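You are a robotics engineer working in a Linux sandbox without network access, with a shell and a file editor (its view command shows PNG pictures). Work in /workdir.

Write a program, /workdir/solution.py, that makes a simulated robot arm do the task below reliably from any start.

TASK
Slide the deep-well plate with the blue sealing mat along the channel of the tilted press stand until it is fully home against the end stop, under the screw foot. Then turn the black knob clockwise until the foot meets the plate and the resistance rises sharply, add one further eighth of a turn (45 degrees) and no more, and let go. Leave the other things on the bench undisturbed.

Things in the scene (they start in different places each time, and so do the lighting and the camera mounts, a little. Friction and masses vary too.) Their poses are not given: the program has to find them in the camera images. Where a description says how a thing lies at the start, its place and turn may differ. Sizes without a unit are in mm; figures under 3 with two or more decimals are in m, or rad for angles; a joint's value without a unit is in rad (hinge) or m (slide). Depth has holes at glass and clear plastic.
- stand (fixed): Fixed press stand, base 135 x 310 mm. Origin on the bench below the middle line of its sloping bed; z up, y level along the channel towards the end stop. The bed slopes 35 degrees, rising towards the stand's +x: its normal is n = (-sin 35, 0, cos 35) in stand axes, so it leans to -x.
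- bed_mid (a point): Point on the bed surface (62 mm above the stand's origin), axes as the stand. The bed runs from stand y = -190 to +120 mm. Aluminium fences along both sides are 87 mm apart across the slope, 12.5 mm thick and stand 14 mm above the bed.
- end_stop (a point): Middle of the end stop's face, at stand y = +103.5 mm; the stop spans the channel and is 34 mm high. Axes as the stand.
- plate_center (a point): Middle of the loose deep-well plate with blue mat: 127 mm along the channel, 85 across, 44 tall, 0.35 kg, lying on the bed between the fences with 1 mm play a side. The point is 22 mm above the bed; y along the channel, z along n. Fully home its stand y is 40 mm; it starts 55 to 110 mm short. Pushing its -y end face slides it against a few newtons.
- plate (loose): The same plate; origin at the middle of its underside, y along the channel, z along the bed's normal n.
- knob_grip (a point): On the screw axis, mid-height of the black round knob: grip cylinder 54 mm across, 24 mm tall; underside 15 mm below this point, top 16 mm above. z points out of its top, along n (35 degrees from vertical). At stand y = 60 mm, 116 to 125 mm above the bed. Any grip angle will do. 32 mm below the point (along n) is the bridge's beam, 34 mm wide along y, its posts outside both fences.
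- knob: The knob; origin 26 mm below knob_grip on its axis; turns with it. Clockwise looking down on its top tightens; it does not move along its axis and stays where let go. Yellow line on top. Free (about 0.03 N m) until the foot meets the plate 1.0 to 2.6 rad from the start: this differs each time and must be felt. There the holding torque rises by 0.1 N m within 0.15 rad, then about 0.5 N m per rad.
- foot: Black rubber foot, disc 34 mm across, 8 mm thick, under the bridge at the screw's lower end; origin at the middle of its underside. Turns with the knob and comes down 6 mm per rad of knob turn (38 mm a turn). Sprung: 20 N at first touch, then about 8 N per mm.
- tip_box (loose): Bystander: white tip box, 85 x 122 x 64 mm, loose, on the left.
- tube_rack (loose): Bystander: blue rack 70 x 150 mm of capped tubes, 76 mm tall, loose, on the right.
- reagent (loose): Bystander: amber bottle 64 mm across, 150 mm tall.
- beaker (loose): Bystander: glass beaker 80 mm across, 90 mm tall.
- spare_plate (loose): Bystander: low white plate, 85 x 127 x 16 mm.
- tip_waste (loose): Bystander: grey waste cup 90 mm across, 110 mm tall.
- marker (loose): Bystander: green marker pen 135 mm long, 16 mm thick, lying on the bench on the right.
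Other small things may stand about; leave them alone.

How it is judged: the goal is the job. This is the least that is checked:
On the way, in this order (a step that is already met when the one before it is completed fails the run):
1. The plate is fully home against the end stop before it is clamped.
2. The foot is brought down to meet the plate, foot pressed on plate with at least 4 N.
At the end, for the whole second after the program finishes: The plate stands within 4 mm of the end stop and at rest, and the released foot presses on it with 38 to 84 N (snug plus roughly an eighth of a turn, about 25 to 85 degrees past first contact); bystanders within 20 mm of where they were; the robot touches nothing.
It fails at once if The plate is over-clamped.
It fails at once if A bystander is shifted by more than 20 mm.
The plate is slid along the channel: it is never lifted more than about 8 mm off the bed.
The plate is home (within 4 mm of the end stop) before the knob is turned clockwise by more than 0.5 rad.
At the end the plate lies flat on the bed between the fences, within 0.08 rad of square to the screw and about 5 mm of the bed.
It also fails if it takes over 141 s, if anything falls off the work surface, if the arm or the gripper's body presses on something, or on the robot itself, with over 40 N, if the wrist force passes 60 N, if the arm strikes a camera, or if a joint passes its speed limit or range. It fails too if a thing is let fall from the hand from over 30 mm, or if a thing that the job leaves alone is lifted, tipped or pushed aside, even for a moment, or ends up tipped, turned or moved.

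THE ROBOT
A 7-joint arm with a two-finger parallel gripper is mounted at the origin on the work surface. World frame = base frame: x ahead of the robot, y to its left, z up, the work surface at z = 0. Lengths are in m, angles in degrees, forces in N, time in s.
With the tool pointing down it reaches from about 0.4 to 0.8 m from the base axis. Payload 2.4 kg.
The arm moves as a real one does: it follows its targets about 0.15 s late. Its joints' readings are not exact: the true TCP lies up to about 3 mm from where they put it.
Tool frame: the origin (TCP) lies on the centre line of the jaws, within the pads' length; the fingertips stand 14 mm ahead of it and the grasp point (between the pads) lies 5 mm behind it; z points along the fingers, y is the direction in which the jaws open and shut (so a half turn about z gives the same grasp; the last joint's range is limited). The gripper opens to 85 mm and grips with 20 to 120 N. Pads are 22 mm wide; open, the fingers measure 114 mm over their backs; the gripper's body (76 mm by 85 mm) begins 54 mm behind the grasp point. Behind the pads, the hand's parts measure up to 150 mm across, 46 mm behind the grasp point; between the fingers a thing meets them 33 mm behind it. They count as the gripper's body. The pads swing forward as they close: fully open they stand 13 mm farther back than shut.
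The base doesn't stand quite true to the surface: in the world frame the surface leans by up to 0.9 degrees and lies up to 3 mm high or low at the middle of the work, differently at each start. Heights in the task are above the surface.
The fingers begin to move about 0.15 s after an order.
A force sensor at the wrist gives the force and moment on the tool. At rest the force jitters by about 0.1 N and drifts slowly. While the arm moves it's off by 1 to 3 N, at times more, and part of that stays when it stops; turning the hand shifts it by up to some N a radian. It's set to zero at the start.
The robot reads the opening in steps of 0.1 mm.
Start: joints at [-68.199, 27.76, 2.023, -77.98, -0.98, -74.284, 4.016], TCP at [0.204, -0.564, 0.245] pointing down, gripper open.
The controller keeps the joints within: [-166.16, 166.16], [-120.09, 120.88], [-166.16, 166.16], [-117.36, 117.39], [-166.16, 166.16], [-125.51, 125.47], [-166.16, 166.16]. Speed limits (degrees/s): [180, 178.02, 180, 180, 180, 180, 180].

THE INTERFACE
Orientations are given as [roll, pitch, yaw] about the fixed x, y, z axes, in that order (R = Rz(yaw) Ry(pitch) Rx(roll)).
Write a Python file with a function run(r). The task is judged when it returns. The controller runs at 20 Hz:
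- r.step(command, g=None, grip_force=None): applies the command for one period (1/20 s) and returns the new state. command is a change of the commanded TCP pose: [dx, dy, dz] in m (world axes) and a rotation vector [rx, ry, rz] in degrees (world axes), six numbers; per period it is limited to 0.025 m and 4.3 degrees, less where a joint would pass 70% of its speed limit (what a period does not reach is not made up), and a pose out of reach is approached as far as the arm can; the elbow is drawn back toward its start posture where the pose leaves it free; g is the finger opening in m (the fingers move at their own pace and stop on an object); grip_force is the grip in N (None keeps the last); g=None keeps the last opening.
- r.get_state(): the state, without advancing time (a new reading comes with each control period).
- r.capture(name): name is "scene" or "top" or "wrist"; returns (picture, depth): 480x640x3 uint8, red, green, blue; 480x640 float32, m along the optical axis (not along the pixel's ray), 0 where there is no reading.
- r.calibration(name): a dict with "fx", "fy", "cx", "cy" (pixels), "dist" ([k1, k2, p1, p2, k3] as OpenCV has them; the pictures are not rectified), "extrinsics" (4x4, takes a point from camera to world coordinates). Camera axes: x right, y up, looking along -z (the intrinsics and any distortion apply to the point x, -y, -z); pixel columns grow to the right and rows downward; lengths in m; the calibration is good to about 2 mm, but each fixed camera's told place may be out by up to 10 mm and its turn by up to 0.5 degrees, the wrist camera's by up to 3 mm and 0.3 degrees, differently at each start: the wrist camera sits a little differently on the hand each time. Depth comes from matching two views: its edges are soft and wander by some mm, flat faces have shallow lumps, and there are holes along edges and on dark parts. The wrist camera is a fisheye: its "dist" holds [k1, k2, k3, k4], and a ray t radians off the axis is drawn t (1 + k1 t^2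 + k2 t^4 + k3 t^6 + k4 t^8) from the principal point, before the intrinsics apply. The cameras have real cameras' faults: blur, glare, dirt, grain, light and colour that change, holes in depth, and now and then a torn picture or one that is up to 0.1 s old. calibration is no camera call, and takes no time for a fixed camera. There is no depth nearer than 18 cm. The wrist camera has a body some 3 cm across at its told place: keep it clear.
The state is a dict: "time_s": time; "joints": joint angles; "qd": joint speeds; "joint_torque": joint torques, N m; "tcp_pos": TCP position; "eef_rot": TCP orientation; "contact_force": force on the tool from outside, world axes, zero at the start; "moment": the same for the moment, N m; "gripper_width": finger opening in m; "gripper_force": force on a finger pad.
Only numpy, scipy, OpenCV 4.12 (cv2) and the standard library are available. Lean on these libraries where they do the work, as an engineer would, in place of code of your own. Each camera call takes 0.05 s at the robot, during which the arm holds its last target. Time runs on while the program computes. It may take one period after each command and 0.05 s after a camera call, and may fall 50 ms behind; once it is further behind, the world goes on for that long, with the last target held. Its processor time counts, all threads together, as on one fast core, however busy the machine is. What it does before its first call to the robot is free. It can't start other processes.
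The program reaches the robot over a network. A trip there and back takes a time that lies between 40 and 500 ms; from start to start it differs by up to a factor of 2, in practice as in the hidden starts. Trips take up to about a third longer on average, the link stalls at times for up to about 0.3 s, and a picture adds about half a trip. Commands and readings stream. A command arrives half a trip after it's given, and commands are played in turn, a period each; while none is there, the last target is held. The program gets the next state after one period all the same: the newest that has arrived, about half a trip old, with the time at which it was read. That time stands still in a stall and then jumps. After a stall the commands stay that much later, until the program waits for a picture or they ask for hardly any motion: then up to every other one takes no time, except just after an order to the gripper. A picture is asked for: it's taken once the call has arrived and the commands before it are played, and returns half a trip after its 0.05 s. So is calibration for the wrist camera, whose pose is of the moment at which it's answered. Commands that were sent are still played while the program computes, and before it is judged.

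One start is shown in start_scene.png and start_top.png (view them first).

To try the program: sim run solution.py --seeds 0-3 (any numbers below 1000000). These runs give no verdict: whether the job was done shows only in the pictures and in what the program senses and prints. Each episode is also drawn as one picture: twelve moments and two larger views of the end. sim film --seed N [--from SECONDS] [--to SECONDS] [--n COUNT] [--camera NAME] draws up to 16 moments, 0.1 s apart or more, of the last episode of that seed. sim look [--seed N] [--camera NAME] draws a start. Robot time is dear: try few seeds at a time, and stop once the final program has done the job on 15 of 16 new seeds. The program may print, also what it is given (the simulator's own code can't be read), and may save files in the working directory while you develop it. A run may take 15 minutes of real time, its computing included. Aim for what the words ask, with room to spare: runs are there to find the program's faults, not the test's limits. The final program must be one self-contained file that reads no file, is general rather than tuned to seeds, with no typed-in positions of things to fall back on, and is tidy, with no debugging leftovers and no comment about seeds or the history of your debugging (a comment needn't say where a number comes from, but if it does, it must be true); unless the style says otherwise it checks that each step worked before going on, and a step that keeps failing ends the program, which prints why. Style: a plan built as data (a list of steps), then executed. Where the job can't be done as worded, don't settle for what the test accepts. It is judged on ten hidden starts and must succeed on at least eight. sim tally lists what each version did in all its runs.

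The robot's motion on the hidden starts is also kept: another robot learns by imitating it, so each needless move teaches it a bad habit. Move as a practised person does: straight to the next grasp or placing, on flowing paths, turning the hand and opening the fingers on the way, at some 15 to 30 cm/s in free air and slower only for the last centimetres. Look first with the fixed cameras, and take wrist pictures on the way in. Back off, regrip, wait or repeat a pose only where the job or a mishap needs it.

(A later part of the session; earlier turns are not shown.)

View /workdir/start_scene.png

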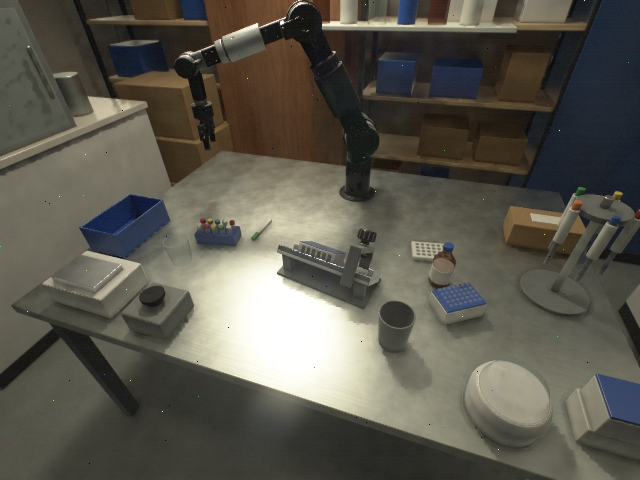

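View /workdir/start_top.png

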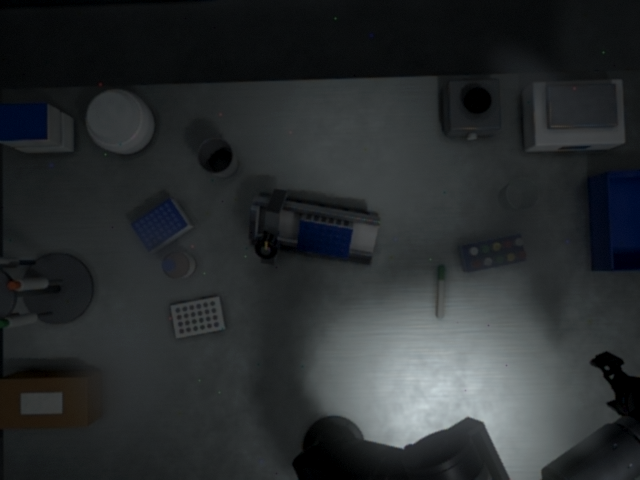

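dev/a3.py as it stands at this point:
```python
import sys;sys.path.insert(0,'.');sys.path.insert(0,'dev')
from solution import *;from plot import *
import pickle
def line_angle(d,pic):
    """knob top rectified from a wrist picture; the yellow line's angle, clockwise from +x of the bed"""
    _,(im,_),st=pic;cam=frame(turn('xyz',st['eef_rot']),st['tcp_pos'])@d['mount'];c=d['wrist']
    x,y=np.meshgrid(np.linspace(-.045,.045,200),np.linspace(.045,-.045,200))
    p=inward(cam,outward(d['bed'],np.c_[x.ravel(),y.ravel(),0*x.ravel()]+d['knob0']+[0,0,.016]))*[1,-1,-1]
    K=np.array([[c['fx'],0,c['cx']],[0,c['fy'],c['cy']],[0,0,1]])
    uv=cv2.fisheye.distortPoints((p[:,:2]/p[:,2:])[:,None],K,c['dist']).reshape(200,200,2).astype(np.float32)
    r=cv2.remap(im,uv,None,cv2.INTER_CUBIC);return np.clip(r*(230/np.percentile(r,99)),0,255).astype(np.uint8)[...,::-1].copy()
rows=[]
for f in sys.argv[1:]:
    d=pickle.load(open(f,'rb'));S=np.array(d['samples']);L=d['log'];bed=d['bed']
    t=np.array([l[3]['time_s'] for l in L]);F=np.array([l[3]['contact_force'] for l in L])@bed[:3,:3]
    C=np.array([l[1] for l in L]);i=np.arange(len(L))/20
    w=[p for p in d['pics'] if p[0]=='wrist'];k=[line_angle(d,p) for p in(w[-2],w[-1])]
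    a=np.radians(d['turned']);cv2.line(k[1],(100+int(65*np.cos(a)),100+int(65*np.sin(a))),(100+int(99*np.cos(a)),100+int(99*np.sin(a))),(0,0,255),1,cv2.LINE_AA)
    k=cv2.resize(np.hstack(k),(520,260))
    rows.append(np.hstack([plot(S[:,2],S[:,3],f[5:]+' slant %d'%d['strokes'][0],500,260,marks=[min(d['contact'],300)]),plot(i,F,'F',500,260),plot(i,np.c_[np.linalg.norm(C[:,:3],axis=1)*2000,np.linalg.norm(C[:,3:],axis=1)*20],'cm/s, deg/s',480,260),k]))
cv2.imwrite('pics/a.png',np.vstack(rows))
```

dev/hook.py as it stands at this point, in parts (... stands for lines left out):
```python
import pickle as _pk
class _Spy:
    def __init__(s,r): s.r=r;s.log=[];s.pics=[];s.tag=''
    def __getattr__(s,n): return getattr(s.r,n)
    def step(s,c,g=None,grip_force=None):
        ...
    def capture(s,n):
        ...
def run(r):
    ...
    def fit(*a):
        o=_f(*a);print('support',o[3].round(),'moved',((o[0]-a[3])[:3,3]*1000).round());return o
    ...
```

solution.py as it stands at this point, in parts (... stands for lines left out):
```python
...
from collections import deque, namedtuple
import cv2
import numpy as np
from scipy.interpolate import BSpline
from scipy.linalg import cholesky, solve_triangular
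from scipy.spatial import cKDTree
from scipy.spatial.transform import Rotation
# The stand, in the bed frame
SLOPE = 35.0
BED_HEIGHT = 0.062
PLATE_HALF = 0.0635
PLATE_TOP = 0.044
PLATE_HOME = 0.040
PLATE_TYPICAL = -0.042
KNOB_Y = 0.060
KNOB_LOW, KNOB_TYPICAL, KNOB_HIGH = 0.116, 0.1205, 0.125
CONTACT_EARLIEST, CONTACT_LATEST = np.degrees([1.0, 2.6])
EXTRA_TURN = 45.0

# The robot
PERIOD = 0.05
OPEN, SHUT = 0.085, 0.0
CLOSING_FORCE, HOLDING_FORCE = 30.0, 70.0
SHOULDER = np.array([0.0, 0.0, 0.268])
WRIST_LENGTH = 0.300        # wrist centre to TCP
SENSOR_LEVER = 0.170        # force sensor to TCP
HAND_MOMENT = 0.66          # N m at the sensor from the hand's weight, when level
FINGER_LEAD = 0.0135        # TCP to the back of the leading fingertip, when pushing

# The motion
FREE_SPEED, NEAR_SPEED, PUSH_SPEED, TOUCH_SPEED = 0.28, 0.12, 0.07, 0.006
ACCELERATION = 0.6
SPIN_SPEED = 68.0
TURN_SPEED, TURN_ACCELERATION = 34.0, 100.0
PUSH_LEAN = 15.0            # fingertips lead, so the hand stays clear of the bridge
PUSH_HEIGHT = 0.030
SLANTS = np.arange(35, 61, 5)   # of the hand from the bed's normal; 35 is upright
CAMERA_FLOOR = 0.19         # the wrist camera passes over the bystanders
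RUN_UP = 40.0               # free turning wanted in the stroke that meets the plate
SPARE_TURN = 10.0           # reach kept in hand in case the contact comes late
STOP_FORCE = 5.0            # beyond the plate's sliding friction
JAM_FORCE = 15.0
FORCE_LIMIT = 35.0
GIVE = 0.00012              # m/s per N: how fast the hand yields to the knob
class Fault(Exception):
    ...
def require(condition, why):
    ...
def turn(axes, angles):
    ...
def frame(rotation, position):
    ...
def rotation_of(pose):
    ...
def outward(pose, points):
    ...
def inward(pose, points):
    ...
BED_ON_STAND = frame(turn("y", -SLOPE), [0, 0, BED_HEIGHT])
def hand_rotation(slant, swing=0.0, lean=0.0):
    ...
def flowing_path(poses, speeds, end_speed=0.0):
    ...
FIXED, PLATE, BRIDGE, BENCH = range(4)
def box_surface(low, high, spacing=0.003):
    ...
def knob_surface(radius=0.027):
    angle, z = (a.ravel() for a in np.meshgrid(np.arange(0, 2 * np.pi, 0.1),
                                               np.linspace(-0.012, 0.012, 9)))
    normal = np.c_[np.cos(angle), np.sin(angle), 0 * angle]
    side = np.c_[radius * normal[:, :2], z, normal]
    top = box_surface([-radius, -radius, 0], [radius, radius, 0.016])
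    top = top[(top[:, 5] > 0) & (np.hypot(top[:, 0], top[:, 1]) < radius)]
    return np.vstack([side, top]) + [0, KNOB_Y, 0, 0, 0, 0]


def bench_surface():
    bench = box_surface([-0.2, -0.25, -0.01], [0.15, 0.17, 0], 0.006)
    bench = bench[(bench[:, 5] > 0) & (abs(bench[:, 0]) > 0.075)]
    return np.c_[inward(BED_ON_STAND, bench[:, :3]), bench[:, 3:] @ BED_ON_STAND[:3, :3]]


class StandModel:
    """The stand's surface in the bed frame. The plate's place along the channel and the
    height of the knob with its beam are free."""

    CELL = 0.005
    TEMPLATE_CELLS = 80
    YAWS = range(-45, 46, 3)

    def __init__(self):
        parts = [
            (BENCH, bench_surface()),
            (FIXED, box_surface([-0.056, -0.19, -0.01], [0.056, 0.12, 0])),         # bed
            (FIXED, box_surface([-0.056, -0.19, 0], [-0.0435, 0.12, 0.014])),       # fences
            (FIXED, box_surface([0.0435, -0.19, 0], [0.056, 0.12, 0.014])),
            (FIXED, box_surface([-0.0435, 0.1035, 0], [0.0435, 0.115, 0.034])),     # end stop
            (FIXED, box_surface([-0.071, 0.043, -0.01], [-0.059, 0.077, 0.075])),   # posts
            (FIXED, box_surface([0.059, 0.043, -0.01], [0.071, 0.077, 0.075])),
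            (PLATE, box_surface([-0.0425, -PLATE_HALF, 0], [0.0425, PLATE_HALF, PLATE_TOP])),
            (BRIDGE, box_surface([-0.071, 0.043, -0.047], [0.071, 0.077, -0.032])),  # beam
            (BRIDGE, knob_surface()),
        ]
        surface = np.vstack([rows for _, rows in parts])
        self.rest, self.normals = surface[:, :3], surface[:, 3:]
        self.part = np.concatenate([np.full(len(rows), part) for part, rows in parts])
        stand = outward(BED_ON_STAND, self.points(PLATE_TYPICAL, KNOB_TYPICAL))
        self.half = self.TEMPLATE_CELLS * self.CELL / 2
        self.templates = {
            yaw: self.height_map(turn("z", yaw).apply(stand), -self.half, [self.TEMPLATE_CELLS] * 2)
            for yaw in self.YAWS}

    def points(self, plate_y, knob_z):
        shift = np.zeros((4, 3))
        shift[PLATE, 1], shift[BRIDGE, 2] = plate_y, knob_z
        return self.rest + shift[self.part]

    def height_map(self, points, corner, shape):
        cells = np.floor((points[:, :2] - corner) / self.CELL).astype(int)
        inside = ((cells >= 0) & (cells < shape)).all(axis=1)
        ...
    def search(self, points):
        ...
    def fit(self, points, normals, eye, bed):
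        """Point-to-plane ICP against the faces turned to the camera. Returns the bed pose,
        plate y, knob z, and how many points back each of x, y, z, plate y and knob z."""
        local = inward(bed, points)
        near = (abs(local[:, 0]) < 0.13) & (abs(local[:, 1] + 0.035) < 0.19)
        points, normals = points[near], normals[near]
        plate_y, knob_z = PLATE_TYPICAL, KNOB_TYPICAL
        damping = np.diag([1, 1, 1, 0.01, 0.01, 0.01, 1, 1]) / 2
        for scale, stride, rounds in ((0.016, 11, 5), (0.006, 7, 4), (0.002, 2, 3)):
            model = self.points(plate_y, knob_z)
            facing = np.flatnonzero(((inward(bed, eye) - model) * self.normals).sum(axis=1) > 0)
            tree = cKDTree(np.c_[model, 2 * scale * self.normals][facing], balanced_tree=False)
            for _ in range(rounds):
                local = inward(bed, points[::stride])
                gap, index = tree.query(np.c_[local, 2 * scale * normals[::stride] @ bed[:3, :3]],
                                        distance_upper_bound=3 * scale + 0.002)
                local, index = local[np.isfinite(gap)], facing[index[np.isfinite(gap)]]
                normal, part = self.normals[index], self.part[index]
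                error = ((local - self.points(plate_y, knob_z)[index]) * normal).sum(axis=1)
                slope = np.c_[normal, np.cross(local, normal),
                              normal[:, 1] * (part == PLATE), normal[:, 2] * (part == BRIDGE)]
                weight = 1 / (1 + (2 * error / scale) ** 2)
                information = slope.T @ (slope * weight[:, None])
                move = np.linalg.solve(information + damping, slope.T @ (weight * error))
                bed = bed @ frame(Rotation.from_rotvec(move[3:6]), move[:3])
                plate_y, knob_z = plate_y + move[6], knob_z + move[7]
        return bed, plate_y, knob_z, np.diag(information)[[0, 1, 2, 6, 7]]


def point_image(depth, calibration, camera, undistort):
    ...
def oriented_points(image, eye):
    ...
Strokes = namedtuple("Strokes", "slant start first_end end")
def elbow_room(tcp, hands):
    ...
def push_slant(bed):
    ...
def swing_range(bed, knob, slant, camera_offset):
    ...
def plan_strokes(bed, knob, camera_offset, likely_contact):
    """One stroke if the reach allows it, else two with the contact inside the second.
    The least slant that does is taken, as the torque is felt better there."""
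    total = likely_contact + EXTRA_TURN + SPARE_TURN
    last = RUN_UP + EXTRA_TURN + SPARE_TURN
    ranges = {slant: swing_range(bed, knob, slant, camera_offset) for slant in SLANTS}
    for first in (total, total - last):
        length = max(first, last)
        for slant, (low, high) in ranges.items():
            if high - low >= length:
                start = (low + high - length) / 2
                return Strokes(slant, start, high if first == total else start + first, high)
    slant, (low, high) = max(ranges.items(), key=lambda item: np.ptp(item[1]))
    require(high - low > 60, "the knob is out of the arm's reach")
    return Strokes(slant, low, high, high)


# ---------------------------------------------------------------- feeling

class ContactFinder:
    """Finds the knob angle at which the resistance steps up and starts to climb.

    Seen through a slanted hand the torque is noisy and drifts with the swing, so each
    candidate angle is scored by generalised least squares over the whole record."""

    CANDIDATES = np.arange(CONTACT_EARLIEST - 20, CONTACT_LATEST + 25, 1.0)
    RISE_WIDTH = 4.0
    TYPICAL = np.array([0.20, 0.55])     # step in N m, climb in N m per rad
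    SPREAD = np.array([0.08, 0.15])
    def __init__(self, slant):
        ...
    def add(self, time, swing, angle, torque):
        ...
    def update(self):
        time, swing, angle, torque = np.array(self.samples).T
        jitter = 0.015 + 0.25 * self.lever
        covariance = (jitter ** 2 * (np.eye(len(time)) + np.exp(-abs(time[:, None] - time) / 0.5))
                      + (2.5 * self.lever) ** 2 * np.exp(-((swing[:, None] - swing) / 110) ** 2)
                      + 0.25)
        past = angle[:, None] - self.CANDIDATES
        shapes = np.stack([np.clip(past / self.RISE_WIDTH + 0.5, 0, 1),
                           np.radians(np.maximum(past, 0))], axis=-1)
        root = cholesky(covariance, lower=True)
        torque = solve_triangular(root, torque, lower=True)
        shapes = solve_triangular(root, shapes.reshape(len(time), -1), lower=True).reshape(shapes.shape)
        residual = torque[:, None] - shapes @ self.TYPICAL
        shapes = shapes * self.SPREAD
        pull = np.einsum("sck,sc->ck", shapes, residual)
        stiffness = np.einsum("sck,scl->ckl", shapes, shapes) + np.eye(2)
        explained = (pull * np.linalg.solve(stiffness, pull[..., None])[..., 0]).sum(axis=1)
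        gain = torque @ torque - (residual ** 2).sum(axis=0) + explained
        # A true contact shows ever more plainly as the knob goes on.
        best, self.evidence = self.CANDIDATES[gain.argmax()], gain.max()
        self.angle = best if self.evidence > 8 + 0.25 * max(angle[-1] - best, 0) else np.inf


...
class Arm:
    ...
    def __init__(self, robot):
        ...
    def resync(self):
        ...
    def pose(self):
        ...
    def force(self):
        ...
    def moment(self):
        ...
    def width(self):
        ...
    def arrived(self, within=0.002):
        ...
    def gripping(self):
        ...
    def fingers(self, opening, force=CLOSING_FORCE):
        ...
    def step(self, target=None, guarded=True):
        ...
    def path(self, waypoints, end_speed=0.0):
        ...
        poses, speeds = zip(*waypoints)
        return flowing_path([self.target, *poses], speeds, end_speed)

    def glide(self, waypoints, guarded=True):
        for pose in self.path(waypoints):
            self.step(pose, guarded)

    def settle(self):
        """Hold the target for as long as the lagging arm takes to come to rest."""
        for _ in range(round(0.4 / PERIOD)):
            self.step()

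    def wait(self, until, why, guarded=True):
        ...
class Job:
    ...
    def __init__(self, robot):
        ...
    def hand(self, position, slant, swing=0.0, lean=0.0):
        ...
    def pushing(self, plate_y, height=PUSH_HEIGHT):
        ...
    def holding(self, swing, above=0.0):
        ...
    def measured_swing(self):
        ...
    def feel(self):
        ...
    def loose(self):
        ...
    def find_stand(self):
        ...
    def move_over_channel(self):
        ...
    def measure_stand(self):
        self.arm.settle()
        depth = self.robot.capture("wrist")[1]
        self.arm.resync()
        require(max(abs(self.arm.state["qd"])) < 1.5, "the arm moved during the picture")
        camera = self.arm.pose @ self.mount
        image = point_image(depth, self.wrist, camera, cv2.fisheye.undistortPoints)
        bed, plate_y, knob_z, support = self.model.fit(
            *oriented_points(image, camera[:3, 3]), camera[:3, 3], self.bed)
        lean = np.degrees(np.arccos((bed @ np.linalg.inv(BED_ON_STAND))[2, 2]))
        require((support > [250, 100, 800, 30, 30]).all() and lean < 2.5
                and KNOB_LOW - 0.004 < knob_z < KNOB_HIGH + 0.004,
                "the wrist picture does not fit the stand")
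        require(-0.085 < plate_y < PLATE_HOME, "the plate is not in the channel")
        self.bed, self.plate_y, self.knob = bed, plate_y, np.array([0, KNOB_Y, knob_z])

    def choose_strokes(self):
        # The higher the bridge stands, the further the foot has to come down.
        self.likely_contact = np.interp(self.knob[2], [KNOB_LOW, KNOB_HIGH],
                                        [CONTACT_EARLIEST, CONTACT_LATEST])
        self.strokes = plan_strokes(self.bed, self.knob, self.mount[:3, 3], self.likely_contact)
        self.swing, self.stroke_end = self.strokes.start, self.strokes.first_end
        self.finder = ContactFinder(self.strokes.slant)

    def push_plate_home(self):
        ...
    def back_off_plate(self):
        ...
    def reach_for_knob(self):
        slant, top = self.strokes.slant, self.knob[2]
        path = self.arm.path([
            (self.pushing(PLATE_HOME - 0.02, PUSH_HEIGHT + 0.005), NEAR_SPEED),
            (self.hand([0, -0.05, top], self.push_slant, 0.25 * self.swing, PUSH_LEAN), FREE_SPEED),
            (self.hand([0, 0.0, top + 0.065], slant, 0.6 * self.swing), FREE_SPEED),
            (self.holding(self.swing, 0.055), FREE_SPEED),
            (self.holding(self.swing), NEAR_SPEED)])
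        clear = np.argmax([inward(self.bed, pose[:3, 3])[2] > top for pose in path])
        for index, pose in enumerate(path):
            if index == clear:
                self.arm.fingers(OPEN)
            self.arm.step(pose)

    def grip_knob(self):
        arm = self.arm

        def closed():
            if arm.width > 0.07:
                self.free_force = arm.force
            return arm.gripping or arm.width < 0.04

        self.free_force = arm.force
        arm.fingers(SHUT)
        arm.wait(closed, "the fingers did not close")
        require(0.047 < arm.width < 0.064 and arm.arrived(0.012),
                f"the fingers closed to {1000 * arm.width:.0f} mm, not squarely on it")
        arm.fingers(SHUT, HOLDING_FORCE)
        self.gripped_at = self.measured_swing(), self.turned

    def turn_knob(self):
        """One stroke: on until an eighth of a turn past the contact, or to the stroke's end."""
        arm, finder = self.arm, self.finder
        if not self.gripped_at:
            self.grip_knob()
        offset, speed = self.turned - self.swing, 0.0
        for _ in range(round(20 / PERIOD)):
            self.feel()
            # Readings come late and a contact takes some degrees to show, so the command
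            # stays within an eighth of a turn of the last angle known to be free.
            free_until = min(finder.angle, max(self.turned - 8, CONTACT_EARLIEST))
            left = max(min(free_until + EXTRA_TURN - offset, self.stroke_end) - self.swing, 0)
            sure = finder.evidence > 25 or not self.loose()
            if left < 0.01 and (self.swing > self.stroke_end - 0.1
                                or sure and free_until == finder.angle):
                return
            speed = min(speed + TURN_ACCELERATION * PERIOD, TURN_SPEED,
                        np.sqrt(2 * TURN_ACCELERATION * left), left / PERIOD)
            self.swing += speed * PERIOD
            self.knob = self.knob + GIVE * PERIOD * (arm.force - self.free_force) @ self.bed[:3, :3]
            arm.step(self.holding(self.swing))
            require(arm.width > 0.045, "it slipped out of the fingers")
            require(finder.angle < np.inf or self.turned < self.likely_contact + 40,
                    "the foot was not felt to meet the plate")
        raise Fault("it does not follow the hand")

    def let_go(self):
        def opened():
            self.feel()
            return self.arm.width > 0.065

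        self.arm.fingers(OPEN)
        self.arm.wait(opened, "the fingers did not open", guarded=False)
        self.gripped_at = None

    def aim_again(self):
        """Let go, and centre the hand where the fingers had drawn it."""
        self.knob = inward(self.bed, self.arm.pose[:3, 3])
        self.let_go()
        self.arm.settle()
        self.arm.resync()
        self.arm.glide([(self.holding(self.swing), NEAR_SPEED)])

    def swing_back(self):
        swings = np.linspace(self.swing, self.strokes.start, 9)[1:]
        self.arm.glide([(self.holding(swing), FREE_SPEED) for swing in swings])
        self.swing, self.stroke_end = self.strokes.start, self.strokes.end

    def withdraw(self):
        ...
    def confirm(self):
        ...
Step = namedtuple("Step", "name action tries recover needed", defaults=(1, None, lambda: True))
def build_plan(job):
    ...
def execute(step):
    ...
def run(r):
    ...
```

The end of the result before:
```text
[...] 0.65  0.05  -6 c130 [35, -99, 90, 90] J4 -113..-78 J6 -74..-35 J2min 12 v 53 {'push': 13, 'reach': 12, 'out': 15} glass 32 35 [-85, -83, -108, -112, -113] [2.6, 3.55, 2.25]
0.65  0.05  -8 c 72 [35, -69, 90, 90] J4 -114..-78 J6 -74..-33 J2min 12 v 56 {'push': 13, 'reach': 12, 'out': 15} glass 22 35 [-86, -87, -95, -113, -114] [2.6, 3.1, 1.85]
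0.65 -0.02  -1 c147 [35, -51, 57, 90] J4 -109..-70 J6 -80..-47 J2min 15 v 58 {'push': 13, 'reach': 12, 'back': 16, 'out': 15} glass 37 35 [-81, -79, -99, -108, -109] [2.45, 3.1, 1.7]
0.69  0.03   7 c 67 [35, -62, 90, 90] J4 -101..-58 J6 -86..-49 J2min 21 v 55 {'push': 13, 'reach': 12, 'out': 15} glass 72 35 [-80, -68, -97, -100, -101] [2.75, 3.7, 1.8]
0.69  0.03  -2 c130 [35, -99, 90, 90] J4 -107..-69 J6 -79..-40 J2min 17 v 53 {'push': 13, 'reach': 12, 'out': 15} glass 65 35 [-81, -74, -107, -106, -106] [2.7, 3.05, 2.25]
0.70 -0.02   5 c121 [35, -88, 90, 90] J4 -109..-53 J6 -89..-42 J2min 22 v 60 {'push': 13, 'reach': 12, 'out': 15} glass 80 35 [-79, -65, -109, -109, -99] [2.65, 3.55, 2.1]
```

```bash
cd /workdir; sed -i 's/jitter = 0.015 + 0.25 \* self.lever/jitter = 0.006 + 0.13 * self.lever/; s/np.array(\[0.20, 0.55\])/np.array([0.17, 0.55])/; s/(2.5 \* self.lever)/(2 * self.lever)/; s|swing) / 110)|swing) / 130)|; s/8 + 0.25 \* max(angle/12 + 0.2 * max(angle/; s/finder.evidence > 25/finder.evidence > 40/' solution.py; OMP_NUM_THREADS=1 python3 dev/off3.py; cat solution.py dev/hook.py > dev/logged.py; mkdir -p data/old; cp data/r_* data/old; sim run dev/logged.py --seeds 11; sim run dev/logged.py --seeds 15-17
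```

```text
0.588_0.145. 35 contact 121 seen +1 ev 1069 | false ev 4 8 | step 0.08 climb -0.16 | weak: err 1 seen +3 ev 2554 | 0.8 ms
0.627_0.067. 35 contact 106 seen +2 ev 281 | false ev 2 6 | step 0.25 climb 0.86 | weak: err -1 seen +26 ev 22 | 0.7 ms
0.672_-0.064 35 contact 72 seen +1 ev 253 | false ev 9 2 | step 0.25 climb 0.60 | weak: err 0 seen +2 ev 40 | 0.6 ms
exp 55 contact 60 seen +2 ev 113 | false ev 4 3 | step 0.19 climb 0.54 | weak: err 1 seen +6 ev 23 | 0.7 ms
seed 11: ran (18.21 s, 0.18 s of it while the program computed)
  peaks (forces smoothed over 0.04 s; joint_speed as a share of its limit): {'wrist_N': 18.05, 'joint_speed': 0.32}
  printed:
    support [1153.  360. 2600.  162.  128.] moved [ 5.  2. -6.]
    stand [ 0.5   -0.078] yaw -12 plate -0.0185 h 0.1167 likely 64 [50, -63, 62, 62]
    short -0.3
    turned 104.8 contact 60 evidence 123 shift [ 2.6 -0.9  2.1]
    Plate home. The foot met it after 60 degrees and the knob was turned 45 degrees further.
    [0.0, 2.9, 4.1, 4.1, 7.4, 9.3, 10.3, 13.6, 14.4, 15.5, 15.5] J4 min -111.9
seed 11 drawn, picture: /workdir/pics/film_11_11.png
1 run
seed 15: ran (20.9 s, 0.12 s of it while the program computed)
  peaks (forces smoothed over 0.04 s; joint_speed as a share of its limit): {'wrist_N': 14.03, 'joint_speed': 0.29}
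  printed:
    support [1093.  345. 2491.  120.  123.] moved [-3. -3. -2.]
    stand [ 0.622 -0.068] yaw -12 plate -0.0449 h 0.1225 likely 124 [40, -92, 90, 90]
    short 2.2
    turned 161.8 contact 117 evidence 235 shift [ 3.6 -0.5  2.9]
    Plate home. The foot met it after 117 degrees and the knob was turned 45 degrees further.
    [0.0, 3.2, 4.4, 4.4, 7.7, 9.9, 10.9, 16.0, 16.9, 18.2, 18.2] J4 min -110.1
seed 16: ran (24.47 s, 0.06 s of it while the program computed)
  peaks (forces smoothed over 0.04 s; joint_speed as a share of its limit): {'wrist_N': 20.76, 'joint_speed': 0.31}
  printed:
    support [1134.  363. 2731.  124.  127.] moved [5. 6. 3.]
    stand [0.53  0.101] yaw -4 plate -0.0673 h 0.1240 likely 139 [35, -68, 30, 46]
    short -0.8
    turned 98.5 contact inf evidence 0 shift [ 2.5 -1.1  2.7]
    turned 170.9 contact 126 evidence 1413 shift [ 4.3 -1.2  4.9]
    Plate home. The foot met it after 126 degrees and the knob was turned 45 degrees further.
    [0.0, 3.3, 4.3, 4.3, 8.1, 10.0, 10.9, 14.1, 14.8, 16.9, 17.7, 20.1, 20.9, 22.0, 22.0] J4 min -109.5
seed 17: stopped at 11.88 s: the force at the wrist passed 60 N (11.88 s, 0.21 s of it while the program computed)
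  peaks (forces smoothed over 0.04 s; joint_speed as a share of its limit): {'wrist_N': 61.34, 'joint_speed': 0.34}
  printed:
    support [1165.  363. 2865.  138.  150.] moved [ 15. -12.   0.]
    stand [ 0.555 -0.087] yaw -4 plate -0.0294 h 0.1202 likely 100 [35, -32, 28, 72]
    short -0.3
    Could not grip the knob (try 1 of 3): the fingers closed to 25 mm, not squarely on it.
seed 15 drawn, picture: /workdir/pics/film_14_15.png
seed 16 drawn, picture: /workdir/pics/film_14_16.png
seed 17 drawn, picture: /workdir/pics/film_14_17.png
3 run
```

```bash
cd /workdir; ls data/r_*; sim film --seed 17 --from 8.4 --to 11.88 --n 16 --camera wrist
```

View /workdir/pics/film_14_17.png

```text
data/r_0.500_-0.078.pkl
data/r_0.530_0.101.pkl
data/r_0.588_0.145.pkl
data/r_0.622_-0.068.pkl
data/r_0.627_0.067.pkl
data/r_0.672_-0.064.pkl
picture: /workdir/pics/part_0_17.png
```

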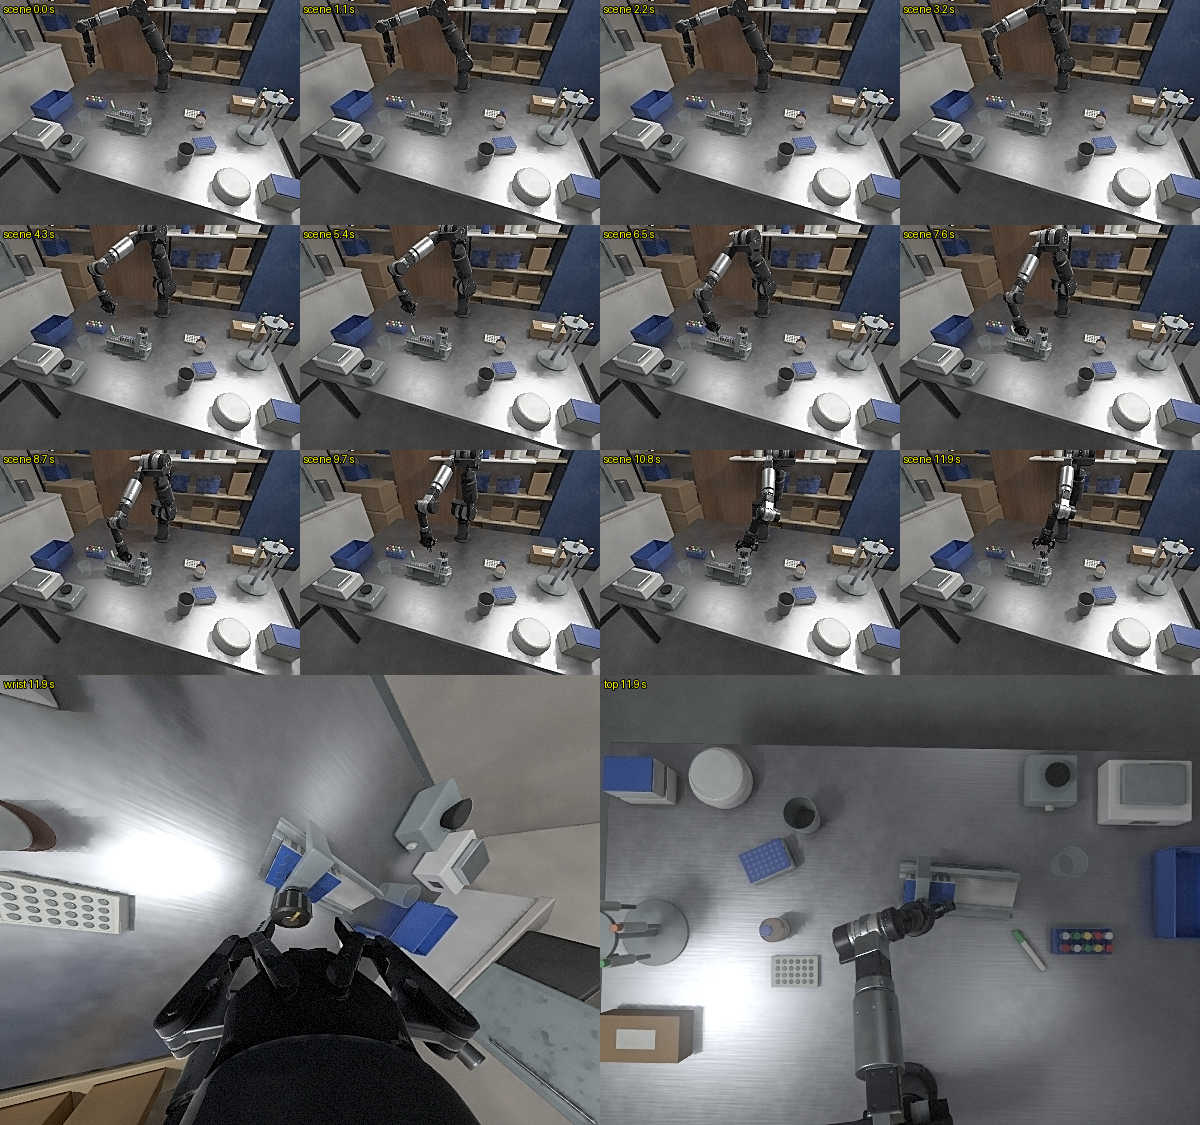

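View /workdir/pics/part_0_17.png

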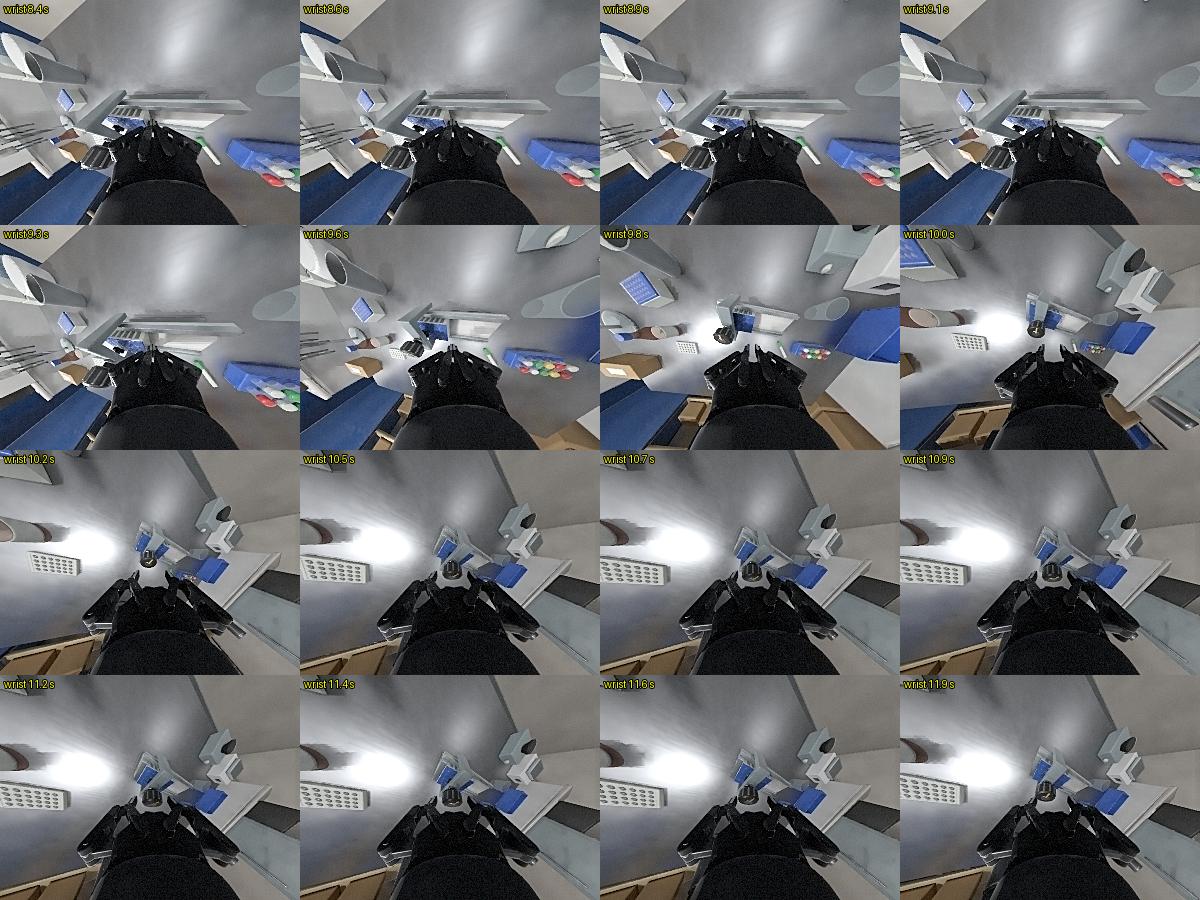

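```bash
cd /workdir; cat > dev/a4.py <<'E'
import sys;sys.path.insert(0,'.')
from solution import *
import pickle
np.set_printoptions(precision=1,suppress=True,linewidth=220)
for f in sys.argv[1:]:
    d=pickle.load(open(f,'rb'));L=d['log'];S=[l[3] for l in L];t=np.array([s['time_s'] for s in S]);w=np.array([s['gripper_width'] for s in S])*1000
    i0=next(i for i,l in enumerate(L) if l[0].startswith('reach'));a=i0+np.argmax(w[i0:]>3);b=i0+np.argmax(w[i0:]>72)
    h=np.array([inward(d['bed'],s['tcp_pos'])[2] for s in S])-d['knob0'][2];top=i0+np.argmax(h[i0:i0+70]);e=top+np.argmax(h[top:]<.035)
    c=next(i for i in range(b,len(S)) if S[i]['gripper_force']>15);R=turn('xyz',S[c]['eef_rot']).as_matrix()
    print(f[7:19],'open takes %.2f'%(t[b]-t[a]),'margin %.2f'%(t[e]-t[b]),'widths',w[[c,c+8,c+25]],'F tool before',S[c-4]['contact_force']@R,'after',S[c+8]['contact_force']@R,'moved',(S[c+8]['tcp_pos']-S[c-3]['tcp_pos'])@R*1000)
E
python3 dev/a4.py data/r_*; sed -i 's/for p in(w\[-2\],w\[-1\])/for p in(w[-1],w[-1])/' dev/a3.py; python3 dev/a3.py data/r_0.500* data/r_0.530* data/r_0.622*; sim film --seed 11 --from 9.2 --to 14.6 --n 12 --camera wrist
```

View /workdir/pics/a.png

```text
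0.500_-0.078 open takes 0.49 margin 0.42 widths [53.  53.  52.1] F tool before [ 2.1 -1.  -1.6] after [-1.   9.2 -7.7] moved [-0.5  2.9 -0.6]
0.530_0.101. open takes 0.44 margin 0.44 widths [52.8 52.8 51.8] F tool before [ 2.6  0.4 -1.1] after [ -3.7  11.4 -11.1] moved [-1.4  4.2 -0.9]
0.588_0.145. open takes 0.44 margin 0.38 widths [52.4 51.8 51.8] F tool before [ 3.3 -3.3 -1.3] after [ -2.5   4.3 -11.7] moved [-1.   3.7 -1.2]
0.622_-0.068 open takes 0.26 margin 0.64 widths [52.8 52.8 51.8] F tool before [-1.7 -0.9  0.9] after [-5.5  5.4 -4.8] moved [-0.1  2.7 -0.7]
0.627_0.067. open takes 0.52 margin 1.05 widths [51.7 51.7 51.7] F tool before [-6.4 -2.   2.4] after [-10.8   9.9  -5.9] moved [-0.9  4.8 -1.8]
0.672_-0.064 open takes 0.51 margin 0.71 widths [51.9 51.9 51.9] F tool before [ 0.1 -1.6 -0.3] after [-3.   3.2 -7.3] moved [-0.3  2.  -1. ]
picture: /workdir/pics/part_1_11.png
```

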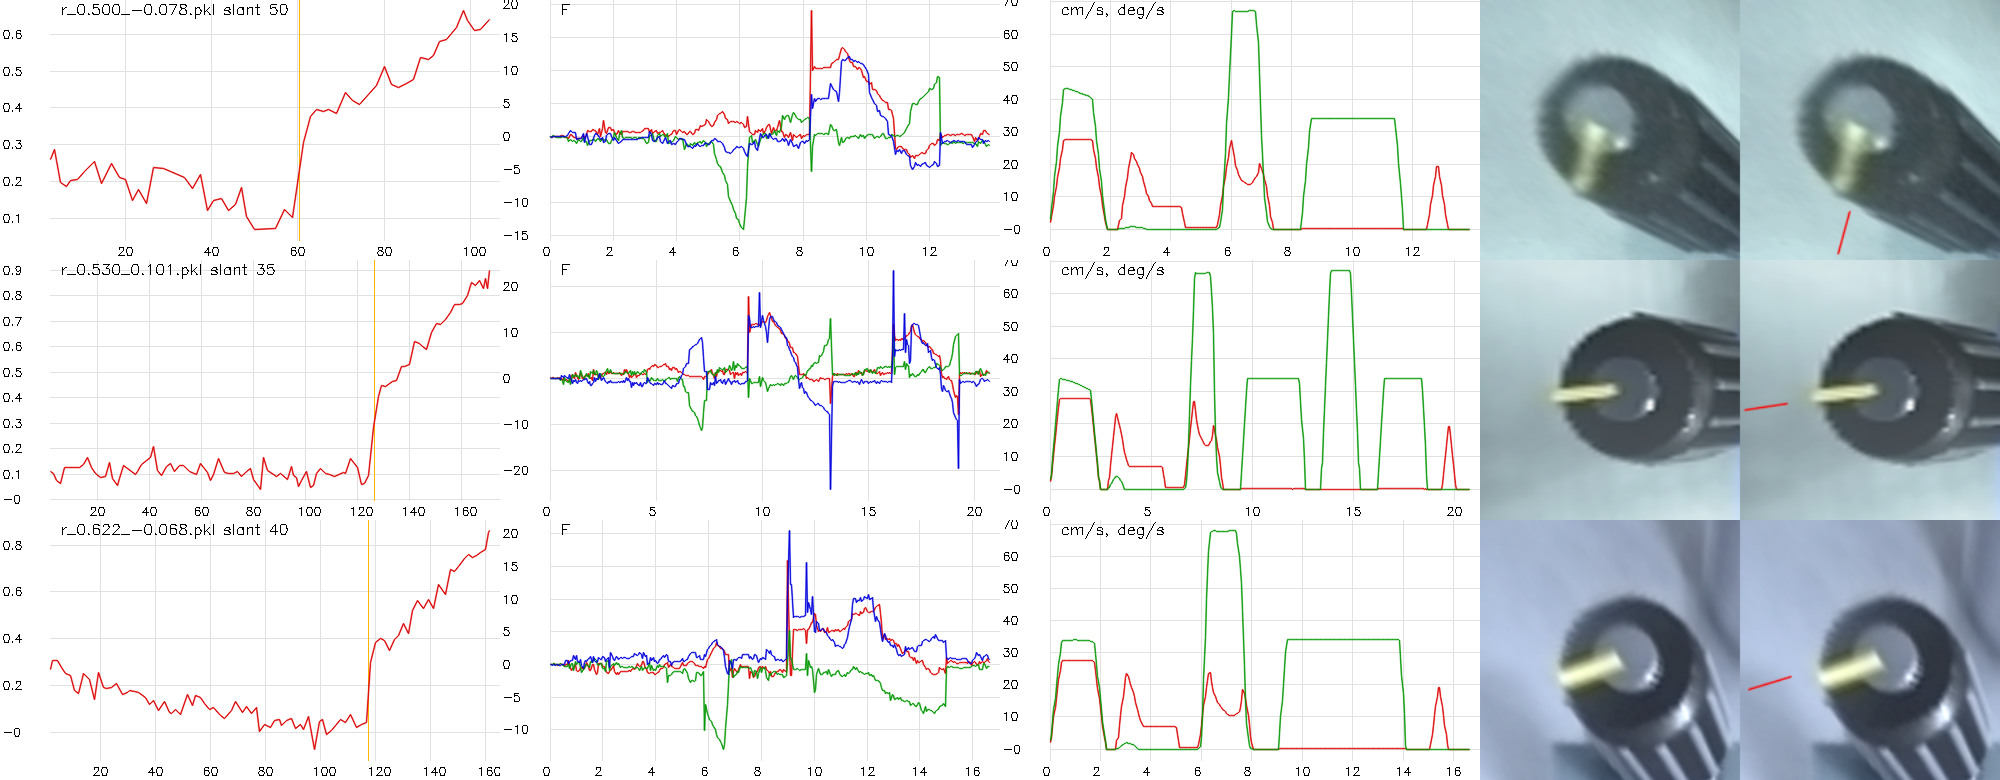

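```bash
cd /workdir; cat > dev/a5.py <<'E'
import sys;sys.path.insert(0,'.')
from solution import *
import pickle,glob
np.set_printoptions(precision=1,suppress=True,linewidth=220)
A=[]
for f in sorted(glob.glob('data/r_*')):
    d=pickle.load(open(f,'rb'));_,(im,dp),st=[p for p in d['pics'] if p[0]=='wrist'][0];cam=frame(turn('xyz',st['eef_rot']),st['tcp_pos'])@d['mount']
    P,N=oriented_points(point_image(dp,d['wrist'],cam,cv2.fisheye.undistortPoints),cam[:3,3]);p=inward(d['bed'],P)*1000;n=N@d['bed'][:3,:3];h=d['knob0'][2]*1000
    u,y,w=p.T;m=lambda k,v:np.median(v[k]) if k.any() else np.nan
    kn=(abs(w-h)<9)&(np.hypot(u,y-60)<36);r=np.hypot(u,y-60)
    z=outward(BED_ON_STAND,p/1000)[:,2]*1000
    S=[l[3] for l in d['log'] if l[0]=='turn the knob' and l[3]['gripper_force']>15]
    Q=np.array([inward(d['bed'],s['tcp_pos'])-d['knob0'] for s in S])*1000;R=np.array([d['bed'][:3,:3].T@turn('xyz',s['eef_rot']).as_matrix() for s in S])
    j=R[:,:2,1];x=np.c_[-j[:,1],j[:,0]]
    c=np.linalg.lstsq(np.c_[j,np.ones(len(j))],(Q[:,:2]*j).sum(1),rcond=None)[0];c2=np.linalg.lstsq(j,(Q[:,:2]*j).sum(1),rcond=None)[0]
    print(f[7:19],'plate side',np.array([m((n[:,0]>.8)&(abs(u-42)<6)&(abs(w-32)<8)&(y<35),u),m((n[:,0]>.8)&(abs(u+43)<6)&(abs(w-7)<5)&(y<0),u),m((n[:,0]>.8)&(abs(u-57)<7)&(abs(w-3)<9)&(y<0),u),m((n[:,0]>.8)&(abs(u-71)<7)&(abs(y-60)<15)&(w>0),u),m((n[:,0]>.8)&(abs(u+59)<7)&(abs(y-60)<15)&(w>20),u)]),
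      'knob r',np.array([m(kn&(n[:,0]>.8),r),m(kn&(n[:,1]<-.8),r)]),'bench',np.array([m((abs(z)<6)&(abs(u+110)<20)&(abs(y)<150),z),m((abs(z)<6)&(abs(u-60)<30)&(abs(y)<150),z),m((abs(w)<5)&(abs(u)<35)&(y<0)&(y>-185),w),m((abs(w-44)<5)&(abs(u)<35)&(y<30)&(n[:,2]>.9),w)]),'axis',c,c2)
    A.append(p)
P=np.vstack(A);row=[]
for lo,hi in((45,75),(-185,-145),(-70,-20)):
    im=np.full((750,660,3),255,np.uint8)
    for k in range(0,750,30): im[k]=220
    for k in range(0,660,30): im[:,k]=220
    im[450]=100;im[:,330]=100
    Q=P[(P[:,1]>lo)&(P[:,1]<hi)&(abs(P[:,0])<109)&(P[:,2]>-99)&(P[:,2]<149)]
    im[(450-Q[:,2]*3).astype(int),(330+Q[:,0]*3).astype(int)]=(200,0,0);row.append(im)
cv2.imwrite('pics/a.png',np.hstack(row))
E
python3 dev/a5.py
```

View /workdir/pics/a.png

```text
0.500_-0.078 plate side [ 41.9 -43.2  56.1  73.5 -59.4] knob r [27.5 27.4] bench [ 0.1 -0.1 -0.1 44.2] axis [4.2 0.3 0.4] [ 4.4 -0.1]
0.530_0.101. plate side [ 41.8 -43.3  56.   77.4 -53.7] knob r [31.5 28.5] bench [-0.   0.  -0.1 44. ] axis [5.5 0.7 0.3] [5.7 0.4]
0.588_0.145. plate side [ 41.6 -43.4  55.9  77.6 -54.1] knob r [31.2 28.2] bench [ 0.3  0.1 -0.1 43.9] axis [ 5.3 -1.   0.3] [ 5.3 -1.3]
0.622_-0.068 plate side [ 41.8 -43.2  56.   77.1 -55. ] knob r [31.1 28.5] bench [ 0.  0.  0. 44.] axis [ 3.  -1.8  0.3] [ 3.2 -2.1]
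0.627_0.067. plate side [ 42.1 -43.2  56.2  76.9 -55.3] knob r [30.6 28.4] bench [-0.5 -0.   0.1 44.1] axis [5.1 0.7 0.2] [5.3 0.5]
0.672_-0.064 plate side [ 41.6 -43.2  56.   73.4 -58.3] knob r [27.6 27.6] bench [ 0.4  0.  -0.2 44. ] axis [3.  1.4 0.3] [3.1 1. ]
```

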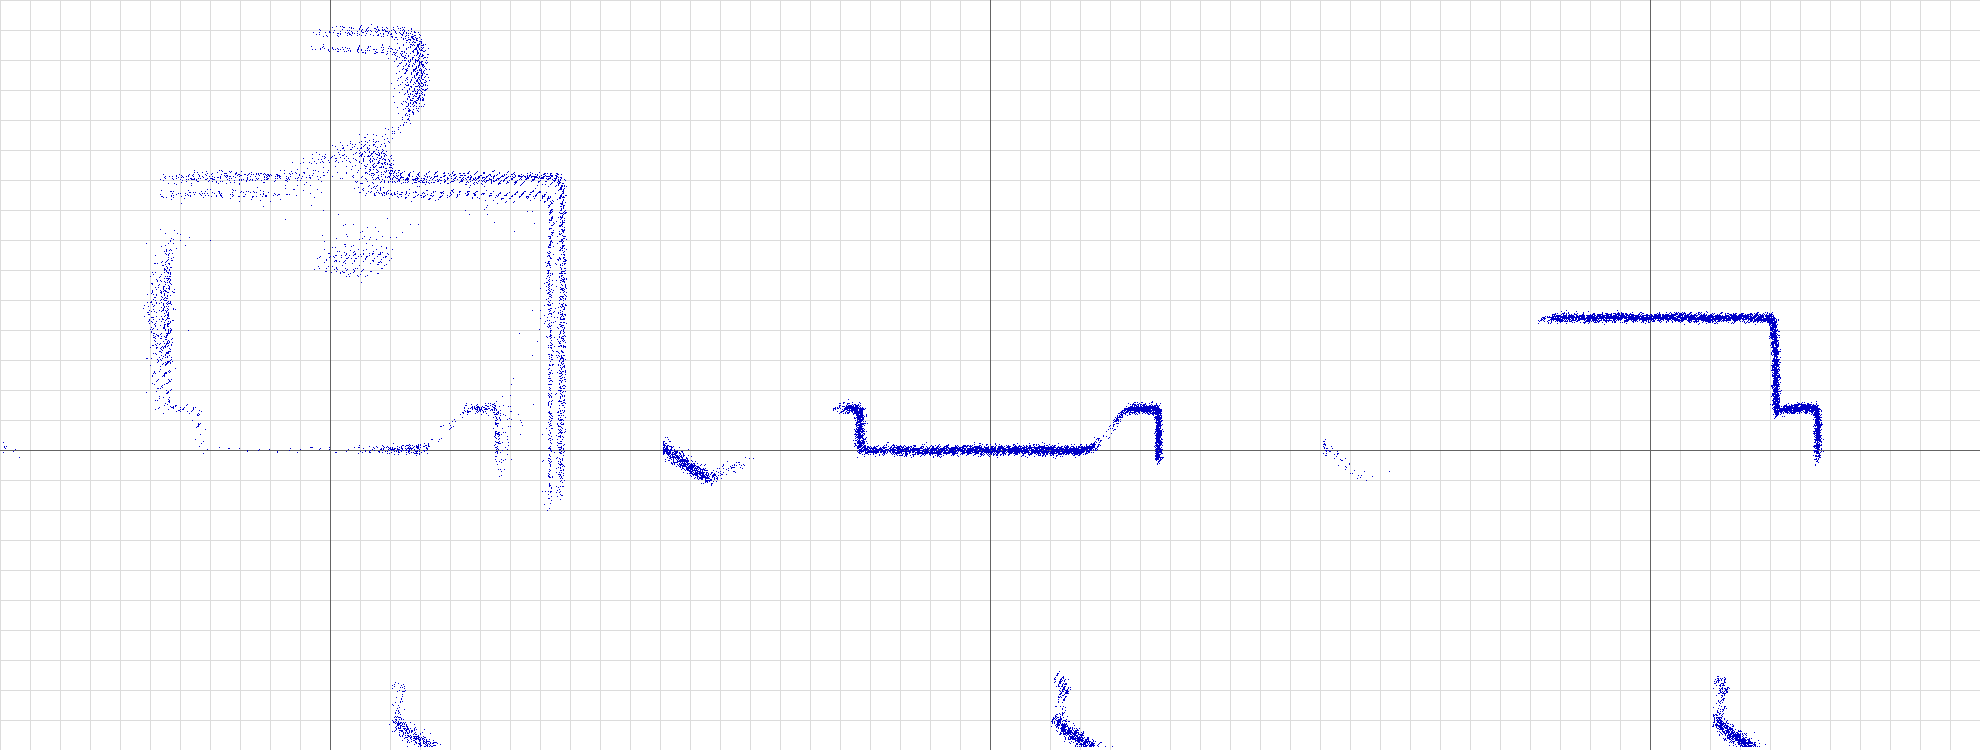

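```bash
cd /workdir; python3 - <<'E'
s=open('solution.py').read()
def rep(a,b):
    global s
    assert s.count(a)==1,(a,s.count(a)); s=s.replace(a,b)
def between(a,b,new):
    global s
    i=s.index(a);j=s.index(b,i); s=s[:i]+new+s[j:]
rep('''KNOB_Y = 0.060
KNOB_LOW, KNOB_TYPICAL, KNOB_HIGH = 0.116, 0.1205, 0.125
''','''KNOB_TYPICAL = np.array([0.0, 0.060, 0.1205])
KNOB_LOW, KNOB_HIGH = 0.116, 0.125
''')
rep("    return np.vstack([side, top]) + [0, KNOB_Y, 0, 0, 0, 0]","    return np.vstack([side, top])")
rep('''The plate's place along the channel and the
    height of the knob with its beam are free."""''','''The plate can shift along the channel and the
    bridge, given about the knob's grip point, can shift across it and in height."""''')
between("            (FIXED, box_surface([-0.071, 0.043","            (BRIDGE, knob_surface","""            (PLATE, box_surface([-0.0425, -PLATE_HALF, 0], [0.0425, PLATE_HALF, PLATE_TOP])),
            (BRIDGE, box_surface([-0.073, -0.017, -0.13], [-0.059, 0.017, -0.047])),    # posts
            (BRIDGE, box_surface([0.059, -0.017, -0.13], [0.073, 0.017, -0.047])),
            (BRIDGE, box_surface([-0.073, -0.017, -0.047], [0.073, 0.017, -0.032])),    # beam
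""")
rep("])),         # bed","])),             # bed");rep("])),       # fences","])),           # fences");rep("])),     # end stop","])),         # end stop")
rep('''    def points(self, plate_y, knob_z):
        shift = np.zeros((4, 3))
        shift[PLATE, 1], shift[BRIDGE, 2] = plate_y, knob_z''','''    def points(self, plate_y, knob):
        shift = np.zeros((4, 3))
        shift[PLATE, 1], shift[BRIDGE] = plate_y, knob''')
rep("plate y, knob z, and how many points back each of x, y, z, plate y and knob z.","plate y, knob point, and how many points back the least certain of their lengths.")
rep("plate_y, knob_z = PLATE_TYPICAL, KNOB_TYPICAL","plate_y, knob = PLATE_TYPICAL, KNOB_TYPICAL")
rep("0.01, 1, 1]) / 2","0.01, 1, 1, 1]) / 2")
s=s.replace("self.points(plate_y, knob_z)","self.points(plate_y, knob)")
rep('''np.cross(local, normal),
                              normal[:, 1] * (part == PLATE), normal[:, 2] * (part == BRIDGE)]''','''np.cross(local, normal), normal[:, 1] * (part == PLATE),
                              normal[:, [0, 2]] * (part == BRIDGE)[:, None]]''')
rep('''plate_y, knob_z = plate_y + move[6], knob_z + move[7]
        return bed, plate_y, knob_z, np.diag(information)[[0, 1, 2, 6, 7]]''','''plate_y, knob = plate_y + move[6], knob + [move[7], 0, move[8]]
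        variance = np.diag(np.linalg.inv(information + damping))
        return bed, plate_y, knob, 1 / np.delete(variance, [3, 4, 5]).max()''')
between("        bed, plate_y, knob_z, support","    def choose_strokes",'''        bed, plate_y, knob, support = self.model.fit(
            *oriented_points(image, camera[:3, 3]), camera[:3, 3], self.bed)
        lean = np.degrees(np.arccos((bed @ np.linalg.inv(BED_ON_STAND))[2, 2]))
        require(support > 12 and lean < 2.5 and abs(knob - KNOB_TYPICAL).max() < 0.010,
                "the wrist picture does not fit the stand")
        require(-0.085 < plate_y < PLATE_HOME, "the plate is not in the channel")
        self.bed, self.plate_y, self.knob = bed, plate_y, knob

''')
rep('''        clear = np.argmax([inward(self.bed, pose[:3, 3])[2] > top for pose in path])''','''        clear = np.argmax([inward(self.bed, pose[:3, 3])[2] > PLATE_TOP + 0.04 for pose in path])''')
between("        def closed():","        require(0.047",'''        def closed():
            if arm.width > WIDE:
                self.free_force = arm.force
            return arm.gripping or arm.width < 0.04

        # Readings come late: until one has shown the fingers open, a narrow one is old news.
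        if arm.width < WIDE:
            arm.wait(lambda: arm.width > WIDE, "the fingers did not open")
        self.free_force = arm.force
        arm.fingers(SHUT)
        arm.wait(closed, "the fingers did not close")
''')
rep("return self.arm.width > 0.065","return self.arm.width > WIDE")
rep("OPEN, SHUT = 0.085, 0.0\n","OPEN, SHUT = 0.085, 0.0\nWIDE = 0.068                # an opening at which the fingers are well off the knob\n")
between("    def aim_again","    def swing_back",'''    def aim_again(self):
        """Let go, wait until the readings have caught up, and line the hand up afresh."""
        self.let_go()
        self.arm.hold(1.2)
        self.arm.resync()
        self.arm.glide([(self.holding(self.swing), PUSH_SPEED)])

''')
between("    def settle(self)","    def wait(",'''    def hold(self, seconds):
        for _ in range(round(seconds / PERIOD)):
            self.step()

''')
rep("        self.arm.settle()\n","        self.arm.hold(0.4)      # the lagging arm comes to rest\n")
open('solution.py','w').write(s)
s=open('dev/hook.py').read()
s=s.replace("o[3].round()","round(o[3]),'knob',(o[2]*1000).round(1)")
open('dev/hook.py','w').write(s)
E
cat > dev/off4.py <<'E'
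import sys;sys.path.insert(0,'.')
from solution import *
import pickle,glob
np.set_printoptions(precision=1,suppress=True,linewidth=220)
m=StandModel();rng=np.random.default_rng(0)
for f in sorted(glob.glob('data/r_*')):
    d=pickle.load(open(f,'rb'));_,(im,dp),st=[p for p in d['pics'] if p[0]=='wrist'][0];cam=frame(turn('xyz',st['eef_rot']),st['tcp_pos'])@d['mount']
    P,N=oriented_points(point_image(dp,d['wrist'],cam,cv2.fisheye.undistortPoints),cam[:3,3]);O=[]
    for k in range(12):
        b0=d['bed']@np.linalg.inv(BED_ON_STAND)@frame(turn('z',rng.uniform(-4,4)),np.r_[rng.uniform(-.025,.025,2),rng.uniform(-.008,.008)])@BED_ON_STAND
        b,py,kn,s=m.fit(P,N,cam[:3,3],b0);O.append(np.r_[inward(d['bed'],outward(b,kn))*1000,py*1000,s])
    print(f[7:19],np.median(O,0),'spread',np.ptp(O,axis=0),'contact',round(d['contact']),'likely',round(np.interp(kn[2],[KNOB_LOW,KNOB_HIGH],[CONTACT_EARLIEST,CONTACT_LATEST])))
E
export OMP_NUM_THREADS=1; python3 dev/off4.py; python3 dev/off2.py 1 4
```

```text
0.500_-0.078 [  0.3  59.9 116.7 -18.5  76.5] spread [0.2 0.1 0.1 0.1 5.8] contact 60 likely 62
0.530_0.101. [  4.7  60.1 124.  -67.4  77.3] spread [0.2 0.1 0.1 0.1 9.3] contact 126 likely 137
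0.588_0.145. [  4.7  60.2 122.8 -39.7  84.1] spread [0.1 0.1 0.1 0.1 3.5] contact 120 likely 125
0.622_-0.068 [  4.   60.1 122.6 -45.1  81.7] spread [0.1 0.1 0.1 0.2 7.7] contact 117 likely 122
0.627_0.067. [  3.7  60.  121.5 -40.8  86.4] spread [0.1 0.1 0.1 0.1 3.2] contact 105 likely 111
0.672_-0.064 [  0.3  59.9 117.7 -54.9  74.5] spread [0.1 0.1 0.1 0.2 4. ] contact 72 likely 72
0.48  0.16 -12 c144 [35, -91, 13, 26] J4 -113..-78 J6 -83..-45 J2min 6 v 46 {'push': 13, 'reach': 12, 'back': 16, 'out': 15}  45 [-109, -113, -109, -111, -112] [2.65, 3.55, 2.2]
0.48  0.12  -3 c108 [40, -72, -5, 32] J4 -113..-78 J6 -78..-51 J2min 5 v 53 {'push': 13, 'reach': 12, 'back': 16, 'out': 15}  40 [-106, -110, -113, -112, -113] [2.55, 3.75, 1.95]
0.65  0.05  -6 c130 [35, -99, 90, 90] J4 -113..-78 J6 -74..-35 J2min 12 v 53 {'push': 13, 'reach': 12, 'out': 15} glass 32 35 [-85, -83, -108, -112, -113] [2.6, 3.55, 2.25]
0.58 -0.06  -3 c 76 [35, -54, 80, 80] J4 -114..-78 J6 -77..-50 J2min 11 v 64 {'push': 13, 'reach': 12, 'out': 15}  35 [-84, -91, -112, -113, -114] [2.15, 3.6, 1.7]
```

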